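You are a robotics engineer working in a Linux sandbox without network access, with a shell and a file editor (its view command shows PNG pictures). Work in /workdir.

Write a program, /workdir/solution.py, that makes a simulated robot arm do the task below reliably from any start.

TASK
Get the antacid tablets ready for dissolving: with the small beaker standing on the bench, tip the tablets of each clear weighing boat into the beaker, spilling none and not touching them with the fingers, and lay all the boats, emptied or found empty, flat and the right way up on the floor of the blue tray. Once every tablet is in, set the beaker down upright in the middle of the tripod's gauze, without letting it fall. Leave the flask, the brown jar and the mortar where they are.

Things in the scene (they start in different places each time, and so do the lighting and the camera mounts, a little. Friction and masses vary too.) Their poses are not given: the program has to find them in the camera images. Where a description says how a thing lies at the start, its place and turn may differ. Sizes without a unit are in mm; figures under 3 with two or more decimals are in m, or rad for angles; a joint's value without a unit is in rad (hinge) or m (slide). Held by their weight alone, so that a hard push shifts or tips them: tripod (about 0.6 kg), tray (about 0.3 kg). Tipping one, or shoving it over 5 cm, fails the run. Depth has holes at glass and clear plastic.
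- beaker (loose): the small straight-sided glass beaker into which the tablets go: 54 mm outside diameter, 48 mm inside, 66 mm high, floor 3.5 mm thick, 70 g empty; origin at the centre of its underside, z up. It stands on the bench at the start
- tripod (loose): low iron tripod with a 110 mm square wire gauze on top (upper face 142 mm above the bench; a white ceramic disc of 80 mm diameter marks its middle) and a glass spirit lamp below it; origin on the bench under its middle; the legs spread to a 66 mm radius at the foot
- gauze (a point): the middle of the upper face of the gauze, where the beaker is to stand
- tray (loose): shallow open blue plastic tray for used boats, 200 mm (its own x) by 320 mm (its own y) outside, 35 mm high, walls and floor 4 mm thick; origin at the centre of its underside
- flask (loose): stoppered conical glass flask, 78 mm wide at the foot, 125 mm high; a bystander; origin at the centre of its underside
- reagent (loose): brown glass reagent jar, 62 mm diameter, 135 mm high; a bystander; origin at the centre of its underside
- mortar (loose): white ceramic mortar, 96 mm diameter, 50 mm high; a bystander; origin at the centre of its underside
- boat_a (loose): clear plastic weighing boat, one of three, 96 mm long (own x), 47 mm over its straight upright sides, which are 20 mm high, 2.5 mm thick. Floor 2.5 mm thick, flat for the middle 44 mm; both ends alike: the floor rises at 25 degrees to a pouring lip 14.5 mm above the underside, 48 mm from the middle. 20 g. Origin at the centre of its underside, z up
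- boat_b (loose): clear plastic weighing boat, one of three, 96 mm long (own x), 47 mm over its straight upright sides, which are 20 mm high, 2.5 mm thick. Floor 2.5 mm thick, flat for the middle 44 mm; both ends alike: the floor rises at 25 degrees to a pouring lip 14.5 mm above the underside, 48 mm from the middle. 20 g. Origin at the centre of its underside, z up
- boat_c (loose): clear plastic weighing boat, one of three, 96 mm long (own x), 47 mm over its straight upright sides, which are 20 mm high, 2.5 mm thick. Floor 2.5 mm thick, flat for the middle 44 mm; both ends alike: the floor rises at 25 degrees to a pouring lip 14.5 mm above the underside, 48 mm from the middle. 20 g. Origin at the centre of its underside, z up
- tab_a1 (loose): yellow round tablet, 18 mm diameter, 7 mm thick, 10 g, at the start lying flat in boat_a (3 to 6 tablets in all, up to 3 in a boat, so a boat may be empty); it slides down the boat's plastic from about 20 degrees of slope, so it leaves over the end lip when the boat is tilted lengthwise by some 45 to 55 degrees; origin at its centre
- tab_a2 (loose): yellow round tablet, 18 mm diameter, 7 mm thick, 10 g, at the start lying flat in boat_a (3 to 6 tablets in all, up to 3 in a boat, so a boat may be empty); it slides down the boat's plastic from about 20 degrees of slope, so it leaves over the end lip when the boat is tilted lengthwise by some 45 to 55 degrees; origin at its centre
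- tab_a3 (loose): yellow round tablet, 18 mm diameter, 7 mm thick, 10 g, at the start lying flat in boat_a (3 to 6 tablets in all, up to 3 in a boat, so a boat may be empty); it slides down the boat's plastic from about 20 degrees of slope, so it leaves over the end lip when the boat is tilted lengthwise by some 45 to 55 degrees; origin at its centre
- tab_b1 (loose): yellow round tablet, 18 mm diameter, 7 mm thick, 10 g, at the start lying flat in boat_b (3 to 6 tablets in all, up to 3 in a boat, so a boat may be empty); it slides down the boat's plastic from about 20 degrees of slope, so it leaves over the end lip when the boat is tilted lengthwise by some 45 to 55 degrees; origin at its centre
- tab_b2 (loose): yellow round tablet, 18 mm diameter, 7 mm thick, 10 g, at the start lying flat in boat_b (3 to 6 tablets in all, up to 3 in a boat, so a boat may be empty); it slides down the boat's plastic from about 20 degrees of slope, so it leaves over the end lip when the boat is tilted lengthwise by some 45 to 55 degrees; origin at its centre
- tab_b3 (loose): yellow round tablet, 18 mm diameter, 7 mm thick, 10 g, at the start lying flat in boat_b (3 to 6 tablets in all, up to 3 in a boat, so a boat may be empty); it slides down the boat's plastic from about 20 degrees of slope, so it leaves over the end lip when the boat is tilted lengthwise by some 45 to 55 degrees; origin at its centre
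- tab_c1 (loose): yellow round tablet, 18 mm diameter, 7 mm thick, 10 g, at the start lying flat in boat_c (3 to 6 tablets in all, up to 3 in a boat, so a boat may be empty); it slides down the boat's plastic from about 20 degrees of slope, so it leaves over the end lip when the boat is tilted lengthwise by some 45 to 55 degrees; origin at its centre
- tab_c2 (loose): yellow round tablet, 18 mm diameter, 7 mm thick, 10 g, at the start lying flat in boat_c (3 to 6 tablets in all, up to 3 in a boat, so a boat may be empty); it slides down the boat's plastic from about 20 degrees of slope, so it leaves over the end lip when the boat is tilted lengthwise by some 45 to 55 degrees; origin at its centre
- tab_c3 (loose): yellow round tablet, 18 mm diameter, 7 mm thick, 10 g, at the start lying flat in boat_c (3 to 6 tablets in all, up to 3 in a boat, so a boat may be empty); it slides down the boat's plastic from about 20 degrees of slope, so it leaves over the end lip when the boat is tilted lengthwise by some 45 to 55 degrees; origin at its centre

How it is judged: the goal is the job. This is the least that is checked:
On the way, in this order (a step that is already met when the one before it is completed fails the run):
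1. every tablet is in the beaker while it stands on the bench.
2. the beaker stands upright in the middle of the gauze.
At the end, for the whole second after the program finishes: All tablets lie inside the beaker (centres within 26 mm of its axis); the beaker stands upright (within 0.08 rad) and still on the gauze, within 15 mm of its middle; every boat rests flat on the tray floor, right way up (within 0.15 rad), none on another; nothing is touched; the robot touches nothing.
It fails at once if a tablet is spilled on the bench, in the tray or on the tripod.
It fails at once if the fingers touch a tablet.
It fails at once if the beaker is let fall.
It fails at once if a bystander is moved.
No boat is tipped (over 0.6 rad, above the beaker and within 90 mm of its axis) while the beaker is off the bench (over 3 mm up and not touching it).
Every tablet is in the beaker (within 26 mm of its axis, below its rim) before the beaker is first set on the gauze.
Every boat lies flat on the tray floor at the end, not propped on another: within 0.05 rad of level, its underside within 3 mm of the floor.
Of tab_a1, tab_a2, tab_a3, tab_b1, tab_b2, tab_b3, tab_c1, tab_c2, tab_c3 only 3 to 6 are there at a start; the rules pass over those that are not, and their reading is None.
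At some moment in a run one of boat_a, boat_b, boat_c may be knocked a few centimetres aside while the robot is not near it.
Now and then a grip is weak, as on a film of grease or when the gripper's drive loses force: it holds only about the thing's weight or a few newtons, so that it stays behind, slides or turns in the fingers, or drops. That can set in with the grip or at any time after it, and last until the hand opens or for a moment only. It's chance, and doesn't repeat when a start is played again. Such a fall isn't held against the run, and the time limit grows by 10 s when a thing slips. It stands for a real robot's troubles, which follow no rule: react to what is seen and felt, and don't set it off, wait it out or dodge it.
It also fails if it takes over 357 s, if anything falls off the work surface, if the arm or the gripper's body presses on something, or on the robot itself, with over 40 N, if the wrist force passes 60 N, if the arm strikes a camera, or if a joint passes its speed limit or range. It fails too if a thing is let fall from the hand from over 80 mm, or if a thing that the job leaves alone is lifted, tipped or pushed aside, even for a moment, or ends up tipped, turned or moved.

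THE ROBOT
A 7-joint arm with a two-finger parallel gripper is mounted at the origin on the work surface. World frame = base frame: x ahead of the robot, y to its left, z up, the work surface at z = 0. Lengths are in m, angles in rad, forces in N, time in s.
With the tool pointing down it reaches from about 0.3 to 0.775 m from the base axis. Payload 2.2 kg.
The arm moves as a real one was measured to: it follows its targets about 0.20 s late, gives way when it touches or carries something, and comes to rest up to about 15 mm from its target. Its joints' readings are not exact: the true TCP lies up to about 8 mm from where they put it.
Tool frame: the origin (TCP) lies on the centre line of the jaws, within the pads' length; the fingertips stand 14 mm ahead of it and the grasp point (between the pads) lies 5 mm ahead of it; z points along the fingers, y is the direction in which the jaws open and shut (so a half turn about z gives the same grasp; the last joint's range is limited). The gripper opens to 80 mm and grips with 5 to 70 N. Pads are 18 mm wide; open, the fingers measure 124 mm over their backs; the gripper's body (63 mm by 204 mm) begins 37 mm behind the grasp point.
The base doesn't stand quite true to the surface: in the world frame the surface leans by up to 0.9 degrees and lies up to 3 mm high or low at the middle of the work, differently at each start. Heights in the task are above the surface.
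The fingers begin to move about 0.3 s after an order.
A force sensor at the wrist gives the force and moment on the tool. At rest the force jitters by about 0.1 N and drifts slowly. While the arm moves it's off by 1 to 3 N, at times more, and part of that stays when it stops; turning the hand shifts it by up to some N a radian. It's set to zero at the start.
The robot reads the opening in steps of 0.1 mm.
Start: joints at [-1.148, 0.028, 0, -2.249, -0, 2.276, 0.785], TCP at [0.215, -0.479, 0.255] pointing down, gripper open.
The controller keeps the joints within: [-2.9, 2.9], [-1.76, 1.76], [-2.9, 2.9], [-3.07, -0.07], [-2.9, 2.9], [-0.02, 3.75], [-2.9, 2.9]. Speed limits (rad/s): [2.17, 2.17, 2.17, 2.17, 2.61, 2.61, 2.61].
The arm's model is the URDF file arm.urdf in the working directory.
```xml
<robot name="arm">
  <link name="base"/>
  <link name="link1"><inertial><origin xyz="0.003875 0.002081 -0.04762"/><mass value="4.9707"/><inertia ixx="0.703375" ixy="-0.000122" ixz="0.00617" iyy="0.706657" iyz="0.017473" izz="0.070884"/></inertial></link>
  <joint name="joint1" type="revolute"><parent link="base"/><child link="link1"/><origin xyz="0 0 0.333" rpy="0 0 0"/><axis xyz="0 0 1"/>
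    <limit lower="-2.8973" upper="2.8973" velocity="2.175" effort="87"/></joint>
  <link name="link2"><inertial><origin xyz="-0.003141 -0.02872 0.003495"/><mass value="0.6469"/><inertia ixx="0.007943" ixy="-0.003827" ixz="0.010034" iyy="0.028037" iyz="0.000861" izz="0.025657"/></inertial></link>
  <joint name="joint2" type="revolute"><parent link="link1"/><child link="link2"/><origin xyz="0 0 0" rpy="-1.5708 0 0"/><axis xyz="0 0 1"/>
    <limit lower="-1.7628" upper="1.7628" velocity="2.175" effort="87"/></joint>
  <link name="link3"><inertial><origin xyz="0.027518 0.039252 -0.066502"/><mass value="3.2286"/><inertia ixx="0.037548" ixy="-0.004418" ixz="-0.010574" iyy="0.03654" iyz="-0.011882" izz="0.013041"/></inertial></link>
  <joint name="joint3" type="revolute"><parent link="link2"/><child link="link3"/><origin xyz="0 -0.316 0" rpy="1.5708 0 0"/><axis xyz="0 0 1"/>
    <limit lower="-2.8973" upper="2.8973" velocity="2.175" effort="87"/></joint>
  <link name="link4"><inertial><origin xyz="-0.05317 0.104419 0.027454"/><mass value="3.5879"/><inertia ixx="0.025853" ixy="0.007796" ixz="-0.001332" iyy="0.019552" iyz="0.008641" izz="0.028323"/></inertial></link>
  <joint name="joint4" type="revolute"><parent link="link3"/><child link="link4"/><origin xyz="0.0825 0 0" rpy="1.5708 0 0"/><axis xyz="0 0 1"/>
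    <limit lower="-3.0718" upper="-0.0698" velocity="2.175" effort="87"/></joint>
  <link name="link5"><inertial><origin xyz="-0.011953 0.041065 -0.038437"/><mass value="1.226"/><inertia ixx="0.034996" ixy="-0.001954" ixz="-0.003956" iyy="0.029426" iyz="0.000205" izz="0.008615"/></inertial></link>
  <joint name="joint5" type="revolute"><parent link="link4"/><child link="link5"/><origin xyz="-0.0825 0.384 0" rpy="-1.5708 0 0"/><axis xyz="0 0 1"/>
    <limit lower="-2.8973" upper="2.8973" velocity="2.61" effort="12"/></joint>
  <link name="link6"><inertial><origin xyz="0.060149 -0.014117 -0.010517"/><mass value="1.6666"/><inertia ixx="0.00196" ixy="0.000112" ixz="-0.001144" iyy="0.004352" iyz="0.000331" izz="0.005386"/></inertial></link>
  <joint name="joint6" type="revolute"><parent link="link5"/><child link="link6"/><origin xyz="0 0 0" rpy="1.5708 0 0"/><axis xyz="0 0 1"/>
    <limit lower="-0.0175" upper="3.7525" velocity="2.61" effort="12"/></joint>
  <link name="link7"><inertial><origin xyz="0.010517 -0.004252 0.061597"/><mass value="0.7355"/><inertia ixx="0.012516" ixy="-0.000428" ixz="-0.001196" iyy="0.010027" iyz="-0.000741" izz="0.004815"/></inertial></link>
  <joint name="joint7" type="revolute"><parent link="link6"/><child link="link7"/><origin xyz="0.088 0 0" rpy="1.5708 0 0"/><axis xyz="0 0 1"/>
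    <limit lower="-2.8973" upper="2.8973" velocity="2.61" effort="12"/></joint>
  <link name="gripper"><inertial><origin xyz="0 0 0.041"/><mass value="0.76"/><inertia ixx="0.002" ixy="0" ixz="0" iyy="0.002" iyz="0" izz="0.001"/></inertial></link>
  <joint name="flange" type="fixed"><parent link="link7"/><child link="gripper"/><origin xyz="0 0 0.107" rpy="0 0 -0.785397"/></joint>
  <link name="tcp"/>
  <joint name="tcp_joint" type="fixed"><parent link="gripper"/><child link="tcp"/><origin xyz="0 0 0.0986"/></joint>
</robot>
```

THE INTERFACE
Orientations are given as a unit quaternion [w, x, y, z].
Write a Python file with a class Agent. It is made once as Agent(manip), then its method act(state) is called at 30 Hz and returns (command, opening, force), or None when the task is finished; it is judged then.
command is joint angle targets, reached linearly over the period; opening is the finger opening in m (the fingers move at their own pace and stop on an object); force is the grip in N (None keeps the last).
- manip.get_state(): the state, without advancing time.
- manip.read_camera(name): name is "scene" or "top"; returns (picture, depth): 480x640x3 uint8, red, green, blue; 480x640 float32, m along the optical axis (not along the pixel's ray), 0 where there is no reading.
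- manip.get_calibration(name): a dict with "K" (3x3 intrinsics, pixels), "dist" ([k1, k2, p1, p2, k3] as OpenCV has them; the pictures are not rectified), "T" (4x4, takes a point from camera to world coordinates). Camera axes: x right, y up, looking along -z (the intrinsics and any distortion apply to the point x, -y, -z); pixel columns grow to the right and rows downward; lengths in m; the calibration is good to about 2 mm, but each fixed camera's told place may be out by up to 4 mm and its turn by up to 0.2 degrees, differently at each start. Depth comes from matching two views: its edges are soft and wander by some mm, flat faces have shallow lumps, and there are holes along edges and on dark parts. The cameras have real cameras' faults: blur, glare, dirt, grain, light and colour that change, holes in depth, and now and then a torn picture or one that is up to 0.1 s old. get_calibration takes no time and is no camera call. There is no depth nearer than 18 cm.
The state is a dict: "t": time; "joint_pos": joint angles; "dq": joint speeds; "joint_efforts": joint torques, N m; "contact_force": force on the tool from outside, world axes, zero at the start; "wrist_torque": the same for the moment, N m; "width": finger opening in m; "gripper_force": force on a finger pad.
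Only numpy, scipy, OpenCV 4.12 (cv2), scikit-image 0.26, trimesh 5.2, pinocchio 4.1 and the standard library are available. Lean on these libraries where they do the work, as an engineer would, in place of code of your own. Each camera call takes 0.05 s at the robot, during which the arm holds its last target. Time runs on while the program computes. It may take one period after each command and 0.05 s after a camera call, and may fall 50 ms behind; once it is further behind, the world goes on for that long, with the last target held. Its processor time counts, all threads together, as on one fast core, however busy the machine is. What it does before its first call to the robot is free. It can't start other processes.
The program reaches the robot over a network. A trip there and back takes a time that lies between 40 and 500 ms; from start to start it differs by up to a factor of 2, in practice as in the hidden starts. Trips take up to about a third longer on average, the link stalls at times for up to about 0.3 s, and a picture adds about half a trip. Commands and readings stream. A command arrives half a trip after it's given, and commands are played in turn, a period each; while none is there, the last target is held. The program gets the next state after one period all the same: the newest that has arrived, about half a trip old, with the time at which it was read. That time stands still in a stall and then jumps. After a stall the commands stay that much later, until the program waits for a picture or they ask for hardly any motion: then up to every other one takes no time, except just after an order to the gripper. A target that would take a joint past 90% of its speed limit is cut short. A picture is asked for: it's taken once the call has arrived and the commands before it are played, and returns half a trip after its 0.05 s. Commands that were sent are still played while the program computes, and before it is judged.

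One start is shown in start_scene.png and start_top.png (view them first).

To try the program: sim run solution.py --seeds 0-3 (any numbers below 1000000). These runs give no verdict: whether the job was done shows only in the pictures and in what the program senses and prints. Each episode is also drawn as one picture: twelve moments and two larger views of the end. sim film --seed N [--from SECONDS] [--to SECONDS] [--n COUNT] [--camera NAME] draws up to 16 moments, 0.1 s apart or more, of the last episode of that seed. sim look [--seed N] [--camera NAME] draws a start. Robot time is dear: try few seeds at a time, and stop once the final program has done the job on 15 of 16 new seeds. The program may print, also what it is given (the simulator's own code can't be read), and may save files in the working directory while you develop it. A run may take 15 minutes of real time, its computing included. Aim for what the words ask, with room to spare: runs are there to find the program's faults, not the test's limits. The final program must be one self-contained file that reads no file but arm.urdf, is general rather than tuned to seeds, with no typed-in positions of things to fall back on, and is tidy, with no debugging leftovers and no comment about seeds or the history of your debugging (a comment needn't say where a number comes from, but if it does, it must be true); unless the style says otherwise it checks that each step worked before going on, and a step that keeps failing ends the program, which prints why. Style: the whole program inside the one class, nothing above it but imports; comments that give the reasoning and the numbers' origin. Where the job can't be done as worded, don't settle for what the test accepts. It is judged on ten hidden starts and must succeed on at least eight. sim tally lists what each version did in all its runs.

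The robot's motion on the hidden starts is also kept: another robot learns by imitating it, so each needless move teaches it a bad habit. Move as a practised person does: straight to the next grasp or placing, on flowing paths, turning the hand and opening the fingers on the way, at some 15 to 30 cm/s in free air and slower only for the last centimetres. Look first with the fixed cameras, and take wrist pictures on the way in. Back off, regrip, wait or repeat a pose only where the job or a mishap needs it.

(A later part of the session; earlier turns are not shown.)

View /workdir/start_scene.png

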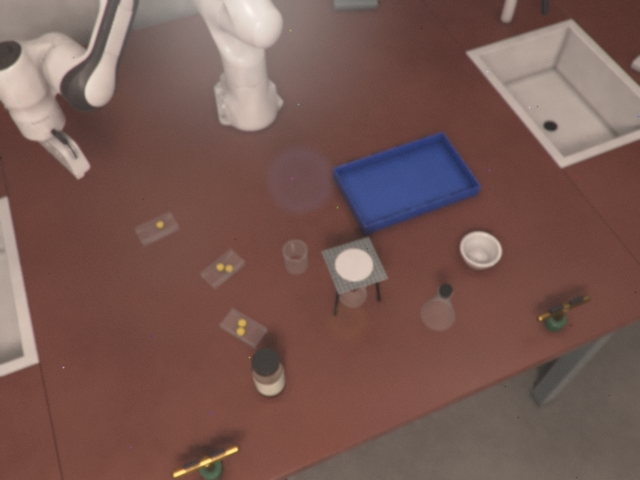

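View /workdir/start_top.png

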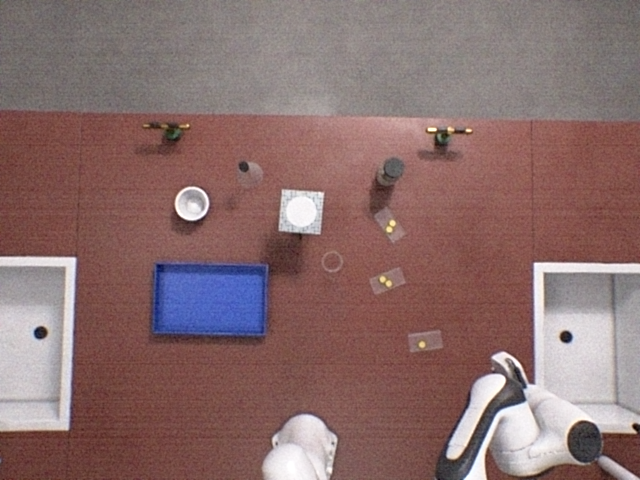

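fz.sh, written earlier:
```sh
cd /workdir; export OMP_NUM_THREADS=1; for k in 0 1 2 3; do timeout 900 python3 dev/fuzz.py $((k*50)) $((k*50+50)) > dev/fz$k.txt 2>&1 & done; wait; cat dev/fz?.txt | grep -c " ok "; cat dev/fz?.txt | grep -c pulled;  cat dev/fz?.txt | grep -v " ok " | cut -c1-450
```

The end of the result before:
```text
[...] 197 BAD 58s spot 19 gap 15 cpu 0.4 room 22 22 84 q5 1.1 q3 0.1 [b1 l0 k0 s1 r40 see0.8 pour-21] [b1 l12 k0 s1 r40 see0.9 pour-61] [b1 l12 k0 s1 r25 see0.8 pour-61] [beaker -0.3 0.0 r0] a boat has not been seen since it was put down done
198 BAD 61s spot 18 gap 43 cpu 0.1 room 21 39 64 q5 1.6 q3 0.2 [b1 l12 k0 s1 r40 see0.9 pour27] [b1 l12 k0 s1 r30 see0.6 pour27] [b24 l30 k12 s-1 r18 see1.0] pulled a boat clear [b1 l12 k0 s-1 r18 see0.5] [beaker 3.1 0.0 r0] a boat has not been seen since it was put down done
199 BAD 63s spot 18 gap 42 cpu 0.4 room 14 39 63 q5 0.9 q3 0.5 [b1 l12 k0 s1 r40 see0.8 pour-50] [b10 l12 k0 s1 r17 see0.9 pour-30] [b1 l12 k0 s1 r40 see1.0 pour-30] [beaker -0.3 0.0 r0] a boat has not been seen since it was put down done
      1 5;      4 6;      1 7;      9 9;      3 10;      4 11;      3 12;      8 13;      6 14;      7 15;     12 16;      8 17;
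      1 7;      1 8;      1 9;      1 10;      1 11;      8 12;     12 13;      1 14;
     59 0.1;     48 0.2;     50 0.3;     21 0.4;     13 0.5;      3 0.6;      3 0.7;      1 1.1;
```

```bash
cd /workdir && export OMP_NUM_THREADS=1; python3 - <<'E'
import sys;sys.path.insert(0,'dev');from ed import *
edit("    def check_boats(s,*a,**k): return True","    def check_boats(s,*a,**k):\n        for b in s.lying(): b.sure=True\n        return True",fn='dev/off.py')
E
grep -c "no free" dev/fz?.txt; grep -h "no free\|Giving" dev/fz?.txt | cut -c1-50
cat > dev/dr2.py <<'E'
import sys,cv2
S=open('dev/fuzz.py').read();K=S.index('for i in range(int(sys');exec(S[:K]);ims=[]
for i in list(map(int,sys.argv[1:])):
    sys.argv[1:]=[i,i+1];exec(S[K:].replace('o[:500]','o[:0]'))
    im=np.full((600,500,3),255,np.uint8);I=np.linalg.inv(a.tray)
    for p in a.obstacles():
        u=a.carry_points(I,p[:3]);cv2.circle(im,(int(250+u[0]*1000),int(300+u[1]*1000)),1,(0,0,200) if p[3]>0 else (0,0,0),-1)
    ims.append(im)
cv2.imwrite('pics/a.png',np.hstack(ims))
E
python3 dev/dr2.py $(grep -h "no free" dev/fz?.txt | cut -d' ' -f1)
```

View /workdir/pics/a.png

```text
dev/fz0.txt:1
dev/fz1.txt:0
dev/fz2.txt:1
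dev/fz3.txt:0
41 BAD 155s spot 12 gap 12 cpu 0.1 room 17 39 16 q
149 BAD 128s spot 10 gap 13 cpu 0.3 room -6 39 65 
41 BAD 154s spot 12 gap 12 cpu 0.2 room 17 39 16 q5 1.6 q3 0.1 
149 BAD 127s spot 10 gap 13 cpu 0.2 room -6 39 65 q5 1.3 q3 0.7
```

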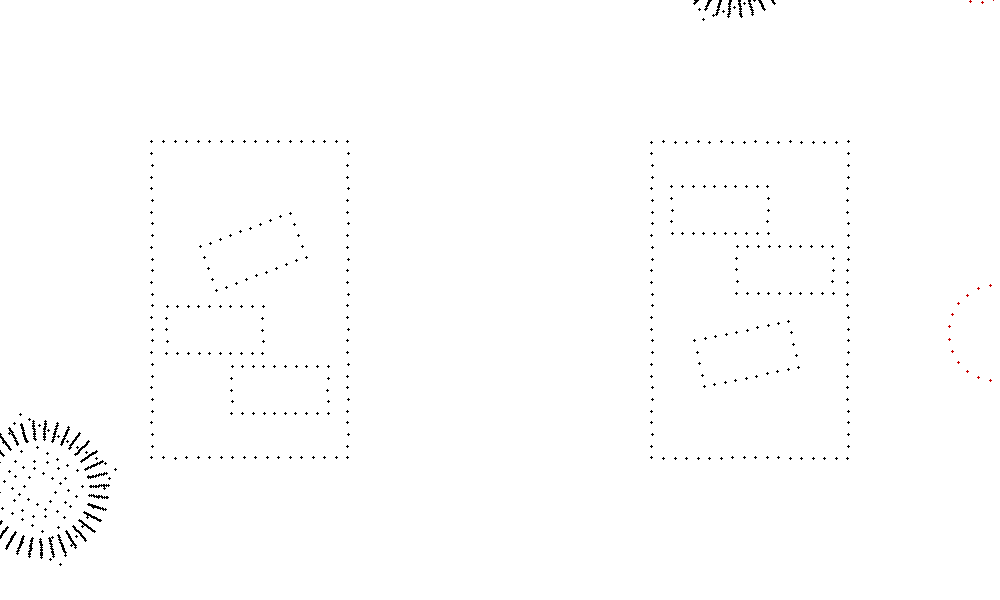

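```bash
cd /workdir && export OMP_NUM_THREADS=1; sed -i 's/width + 0\.016/width + self.RELEASE/' dev/noted.py; sed -i 's/h.width+.016/h.width+s.RELEASE/' dev/fuzz.py; python3 - <<'E'
import sys;sys.path.insert(0,'dev');from ed import *
edit("    OPEN = 0.078\n","    OPEN, RELEASE = 0.078, 0.010  # the fingers' opening: on the way in, and beyond a load to let it go\n",
"for turn in np.radians(np.arange(-180, 180, 30)):","for turn in np.radians(np.arange(-180, 180, 15)):",
"self.opening - 0.004","self.opening - 0.003",fn='dev/noted.py')
E
grep -n RELEASE dev/noted.py; bash dev/fz.sh | cut -c1-300 | head -8; cat dev/fz?.txt | awk '{print $5}' | sort -n | uniq -c | head -12 | tr '\n' ';';echo; cat dev/fz?.txt | awk '{print $7}' | sort -n | uniq -c | head -8| tr '\n' ';'; echo;cat dev/fz?.txt | awk '{print $9}' | sort -n | uniq -c | tail -8| tr '\n' ';'; python3 dev/off.py | grep -c "\] done"
```

```text
43:    OPEN, RELEASE = 0.078, 0.010  # the fingers' opening: on the way in, and beyond a load to let it go
879:            room = min(gap, self.clearance(down, obstacles, held.width + self.RELEASE, held)[0])
1180:            self.opening = planned.width + self.RELEASE
1225:        self.opening = self.held.width + self.RELEASE
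199
29
41 BAD 153s spot 13 gap 14 cpu 0.3 room 17 39 16 q5 1.6 q3 0.1 [b10 l12 k0 s1 r13 see0.7 pour58] [b1 l12 k0 s-1 r40 see0.8 pour118] [b1 l12 k0 s1 r40 see0.7 pour58] no free spot in the tray can be reached with this grasp [b1 l12 k0 s1 r40 see0.5 pour58] no free spot in the tray can be reached with t
      1 5;      2 6;      1 7;      6 9;      5 11;      5 12;     10 13;      4 14;      4 15;     20 16;     11 17;      7 18;
      1 6;      1 7;      1 8;      1 9;      1 10;      3 11;      2 12;      8 13;
     63 0.1;     75 0.2;     38 0.3;     14 0.4;      1 0.5;      5 0.6;      1 0.7;      2 0.8;42
```

```bash
cd /workdir && python3 dev/strip.py && grep -c "note" solution.py; sim run solution.py --seeds 103-106 | tee -a dev/final.txt
cat > dev/ends.py <<'E'
import cv2,numpy as np,sys,glob,os
cv2.imwrite('pics/a.png',np.vstack([cv2.imread(max(glob.glob(f'pics/film_*_{s}.png'),key=os.path.getmtime))[675:] for s in sys.argv[1:]]))
E
python3 dev/ends.py 103 104 105 106
```

View /workdir/pics/a.png

```text
0
seed 103: ran (63.52 s, 1.17 s of it while the program computed)
  peaks (forces smoothed over 0.04 s; joint_speed as a share of its limit): {'wrist_N': 10.95, 'joint_speed': 0.52}
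  printed:
      0.0 s  1 of the 3 boats hold tablets
     12.6 s  laid a boat in the tray
     18.6 s  the grip is weak: taking hold again
     25.3 s  a boat has been knocked aside
     31.9 s  laid a boat in the tray
     39.8 s  pulled a boat clear
     51.6 s  laid a boat in the tray
     62.1 s  set the beaker on the gauze
     62.1 s  done
seed 104: ran (69.9 s, 1.0 s of it while the program computed)
  peaks (forces smoothed over 0.04 s; joint_speed as a share of its limit): {'wrist_N': 11.38, 'joint_speed': 0.51}
  printed:
      0.0 s  3 of the 3 boats hold tablets
     18.9 s  laid a boat in the tray
     27.2 s  the grip has gone weak: taking hold again
     40.4 s  laid a boat in the tray
     57.4 s  laid a boat in the tray
     68.4 s  set the beaker on the gauze
     68.4 s  done
seed 105: ran (55.96 s, 1.27 s of it while the program computed)
  peaks (forces smoothed over 0.04 s; joint_speed as a share of its limit): {'wrist_N': 13.28, 'joint_speed': 0.52}
  printed:
      0.0 s  2 of the 3 boats hold tablets
     13.0 s  laid a boat in the tray
     28.7 s  laid a boat in the tray
     43.9 s  laid a boat in the tray
     54.5 s  set the beaker on the gauze
     54.5 s  done
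seed 106: ran (65.33 s, 2.17 s of it while the program computed)
  peaks (forces smoothed over 0.04 s; joint_speed as a share of its limit): {'wrist_N': 11.19, 'joint_speed': 0.52}
  printed:
      0.0 s  3 of the 3 boats hold tablets
     17.7 s  laid a boat in the tray
     32.5 s  laid a boat in the tray
     43.6 s  a boat has been knocked aside
     50.2 s  laid a boat in the tray
     55.0 s  the grip has gone weak: taking hold again
     64.0 s  set the beaker on the gauze
     64.0 s  done
seed 103 drawn, picture: /workdir/pics/film_63_103.png
seed 104 drawn, picture: /workdir/pics/film_63_104.png
seed 105 drawn, picture: /workdir/pics/film_63_105.png
seed 106 drawn, picture: /workdir/pics/film_63_106.png
4 run
```

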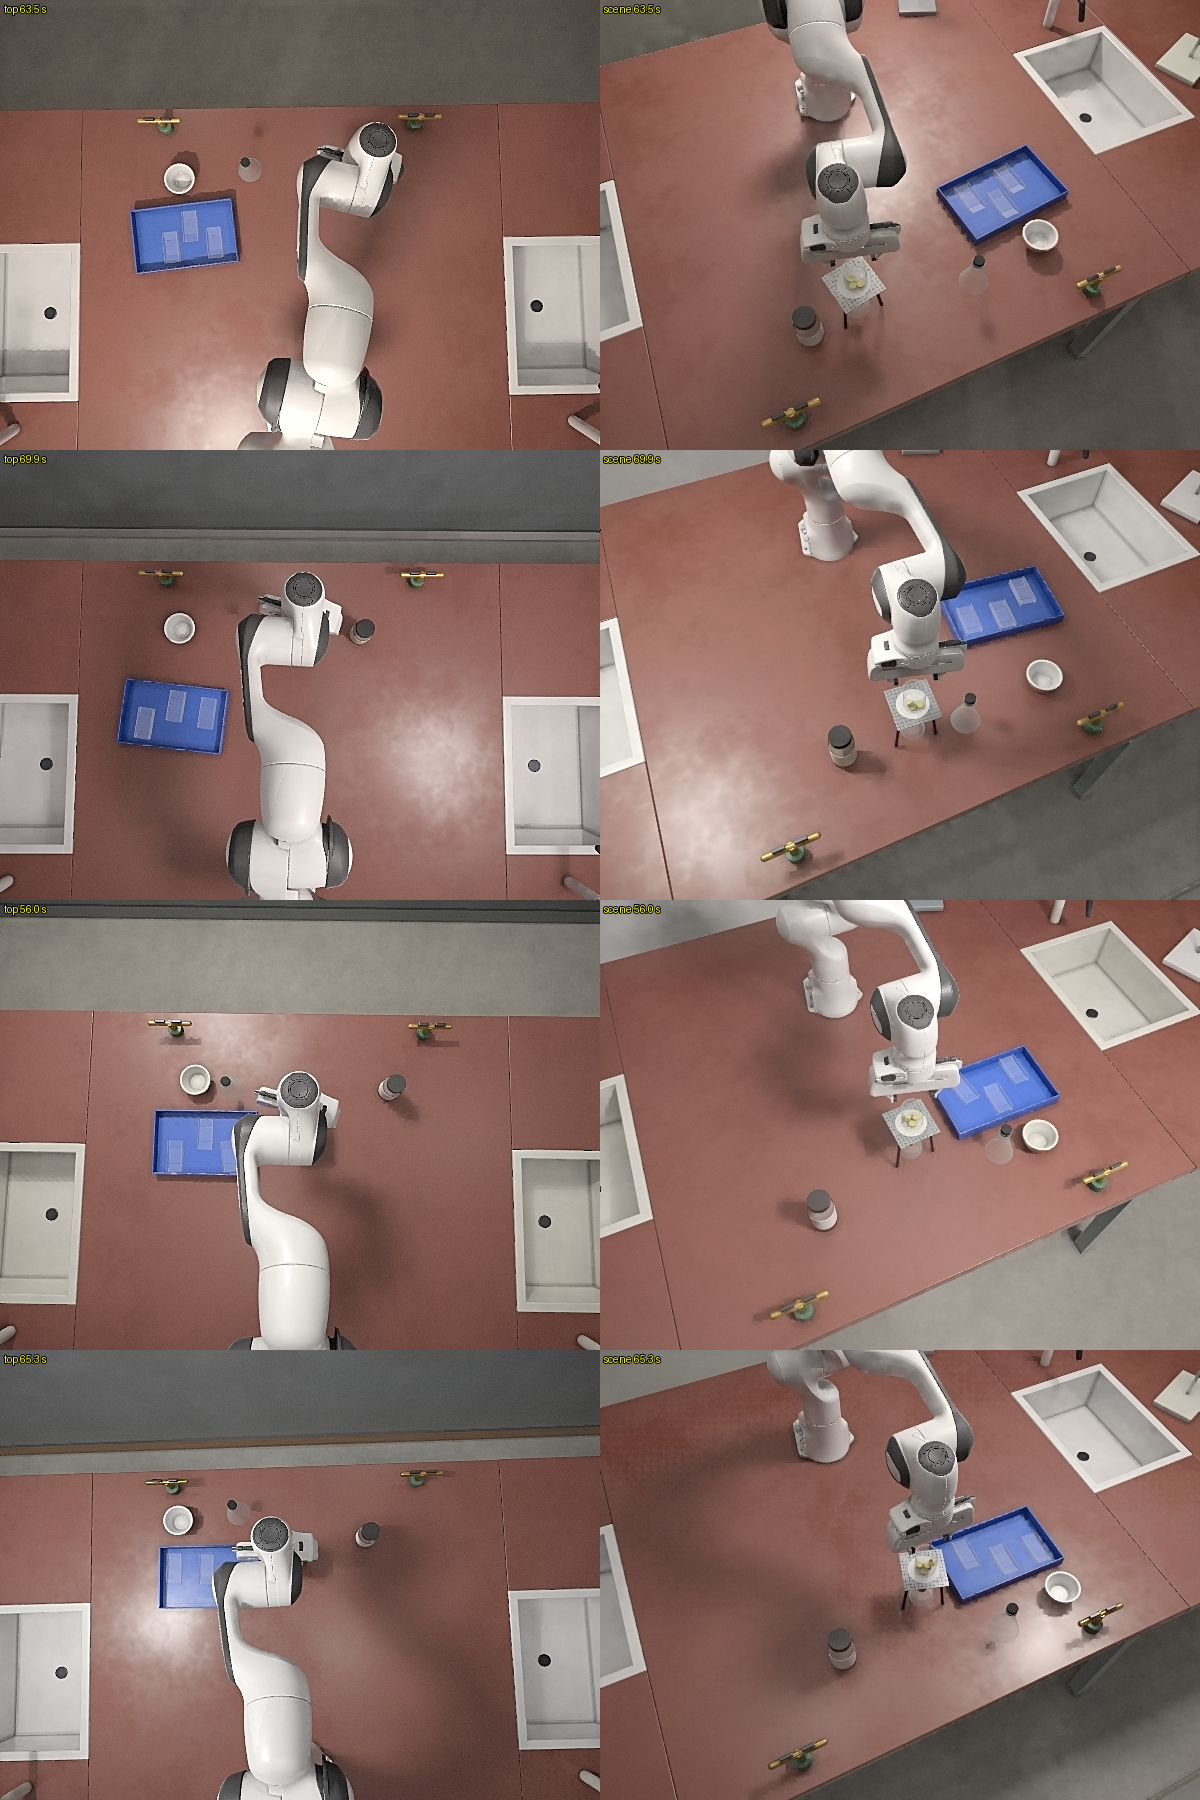

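```bash
cd /workdir && sim run solution.py --seeds 107-110 | tee -a dev/final.txt | grep -v drawn; python3 dev/ends.py 107 108 109 110
```

View /workdir/pics/a.png

```text
seed 107: ran (72.09 s, 1.51 s of it while the program computed)
  peaks (forces smoothed over 0.04 s; joint_speed as a share of its limit): {'wrist_N': 12.85, 'joint_speed': 0.52}
  printed:
      0.0 s  3 of the 3 boats hold tablets
      8.8 s  the grip has gone weak: taking hold again
     24.2 s  laid a boat in the tray
     41.3 s  laid a boat in the tray
     58.2 s  laid a boat in the tray
     70.6 s  set the beaker on the gauze
     70.6 s  done
seed 108: ran (72.53 s, 1.68 s of it while the program computed)
  peaks (forces smoothed over 0.04 s; joint_speed as a share of its limit): {'wrist_N': 11.79, 'joint_speed': 0.52}
  printed:
      0.0 s  2 of the 3 boats hold tablets
     19.1 s  laid a boat in the tray
     28.0 s  the grip has gone weak: taking hold again
     32.7 s  the grip has gone weak: taking hold again
     48.2 s  laid a boat in the tray
     52.4 s  a boat has been knocked aside
     59.9 s  laid a boat in the tray
     71.1 s  set the beaker on the gauze
     71.1 s  done
seed 109: ran (66.07 s, 1.36 s of it while the program computed)
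  peaks (forces smoothed over 0.04 s; joint_speed as a share of its limit): {'wrist_N': 26.63, 'joint_speed': 0.51}
  printed:
      0.0 s  3 of the 3 boats hold tablets
     18.1 s  laid a boat in the tray
     35.7 s  laid a boat in the tray
     41.1 s  the grip has gone weak: taking hold again
     45.6 s  the grip has gone weak: taking hold again
     54.7 s  the hand ran into something
    Giving up: a tablet has been spilled, and the fingers may not touch it
seed 110: ran (68.96 s, 2.06 s of it while the program computed)
  peaks (forces smoothed over 0.04 s; joint_speed as a share of its limit): {'wrist_N': 9.66, 'joint_speed': 0.5}
  printed:
      0.0 s  3 of the 3 boats hold tablets
     19.8 s  laid a boat in the tray
     40.6 s  laid a boat in the tray
     56.7 s  laid a boat in the tray
     67.5 s  set the beaker on the gauze
     67.5 s  done
4 run
```

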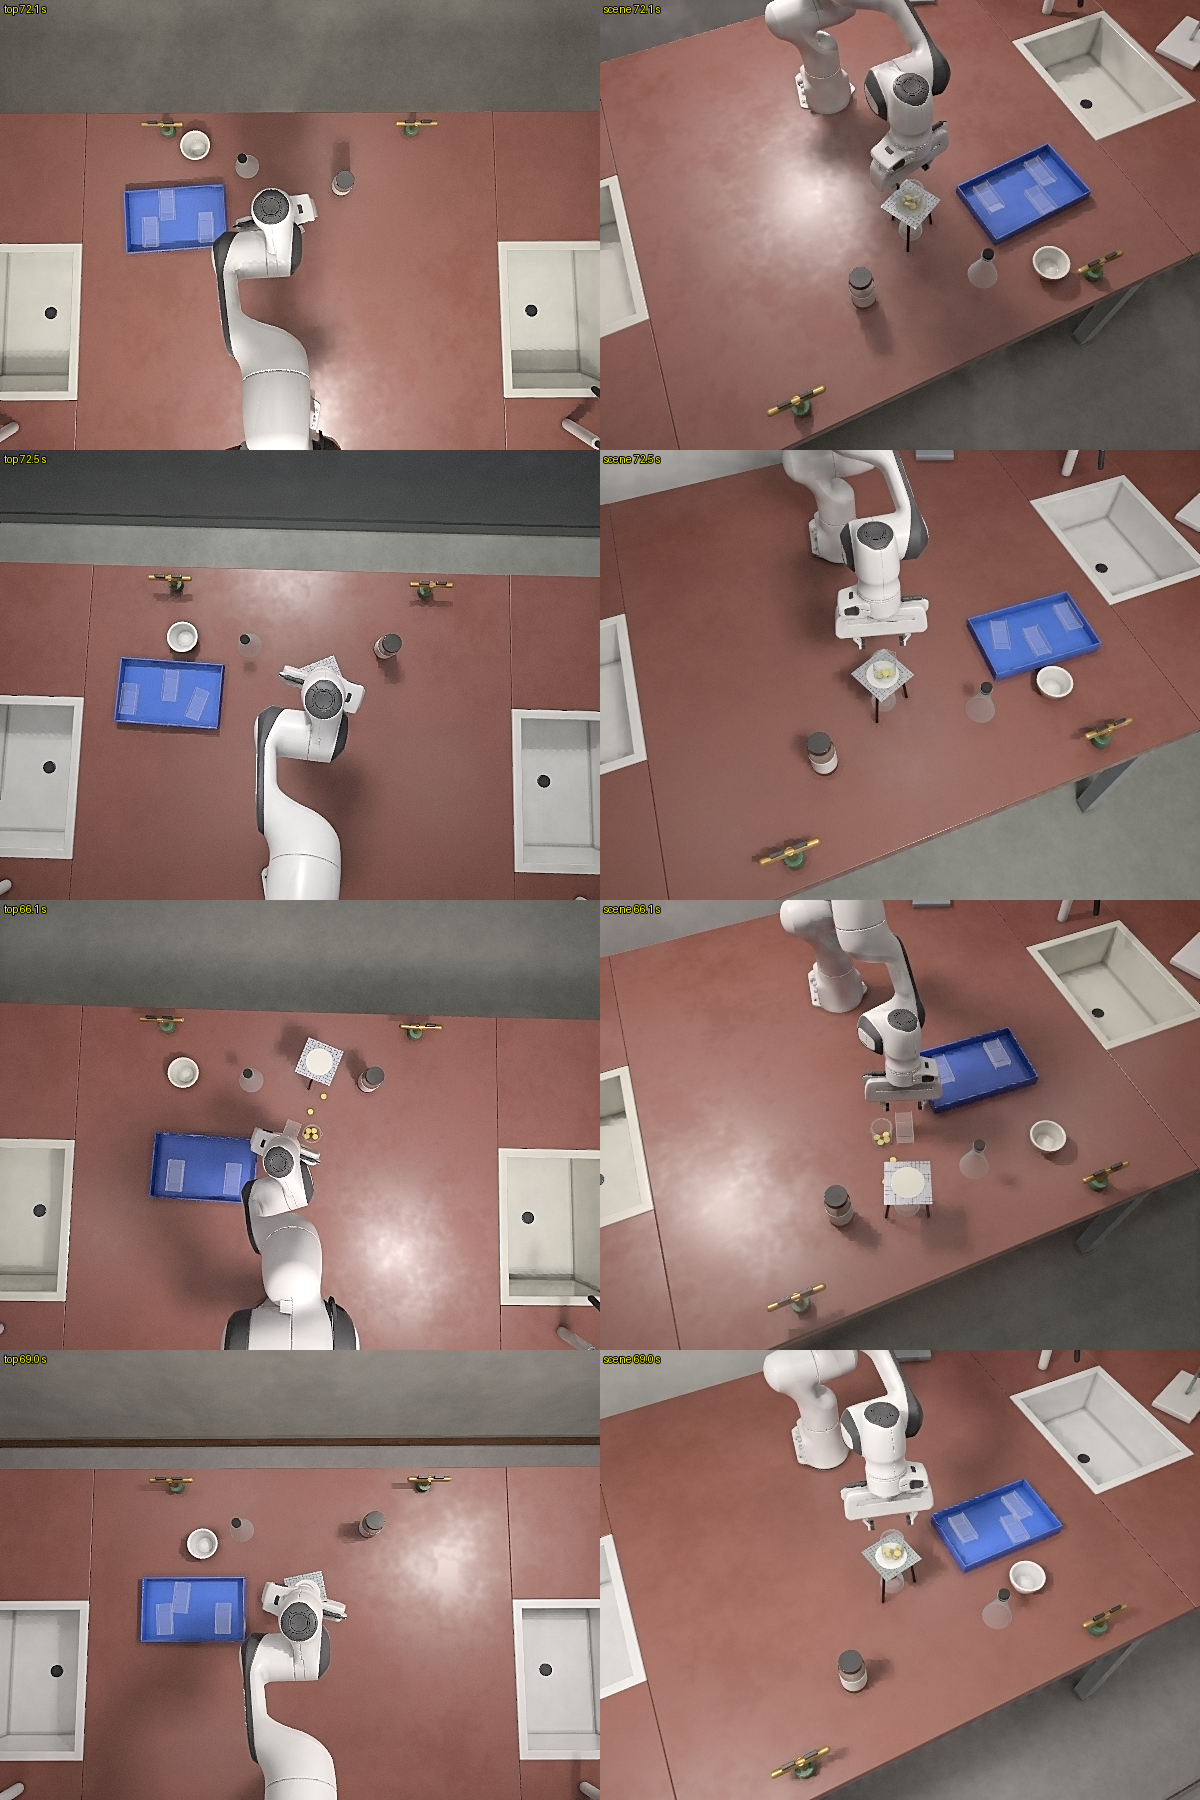

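```bash
cd /workdir && sim film --seed 109 --from 40 --to 55 --n 16; sim film --seed 109 --from 49.5 --to 55.5 --n 16;  sim film --seed 110 --from 55 --to 68 --n 12 --camera top
```

```text
picture: /workdir/pics/part_3_109.png
picture: /workdir/pics/part_4_109.png
picture: /workdir/pics/part_5_110.png
```

View /workdir/pics/part_3_109.png

View /workdir/pics/part_4_109.png

View /workdir/pics/part_5_110.png

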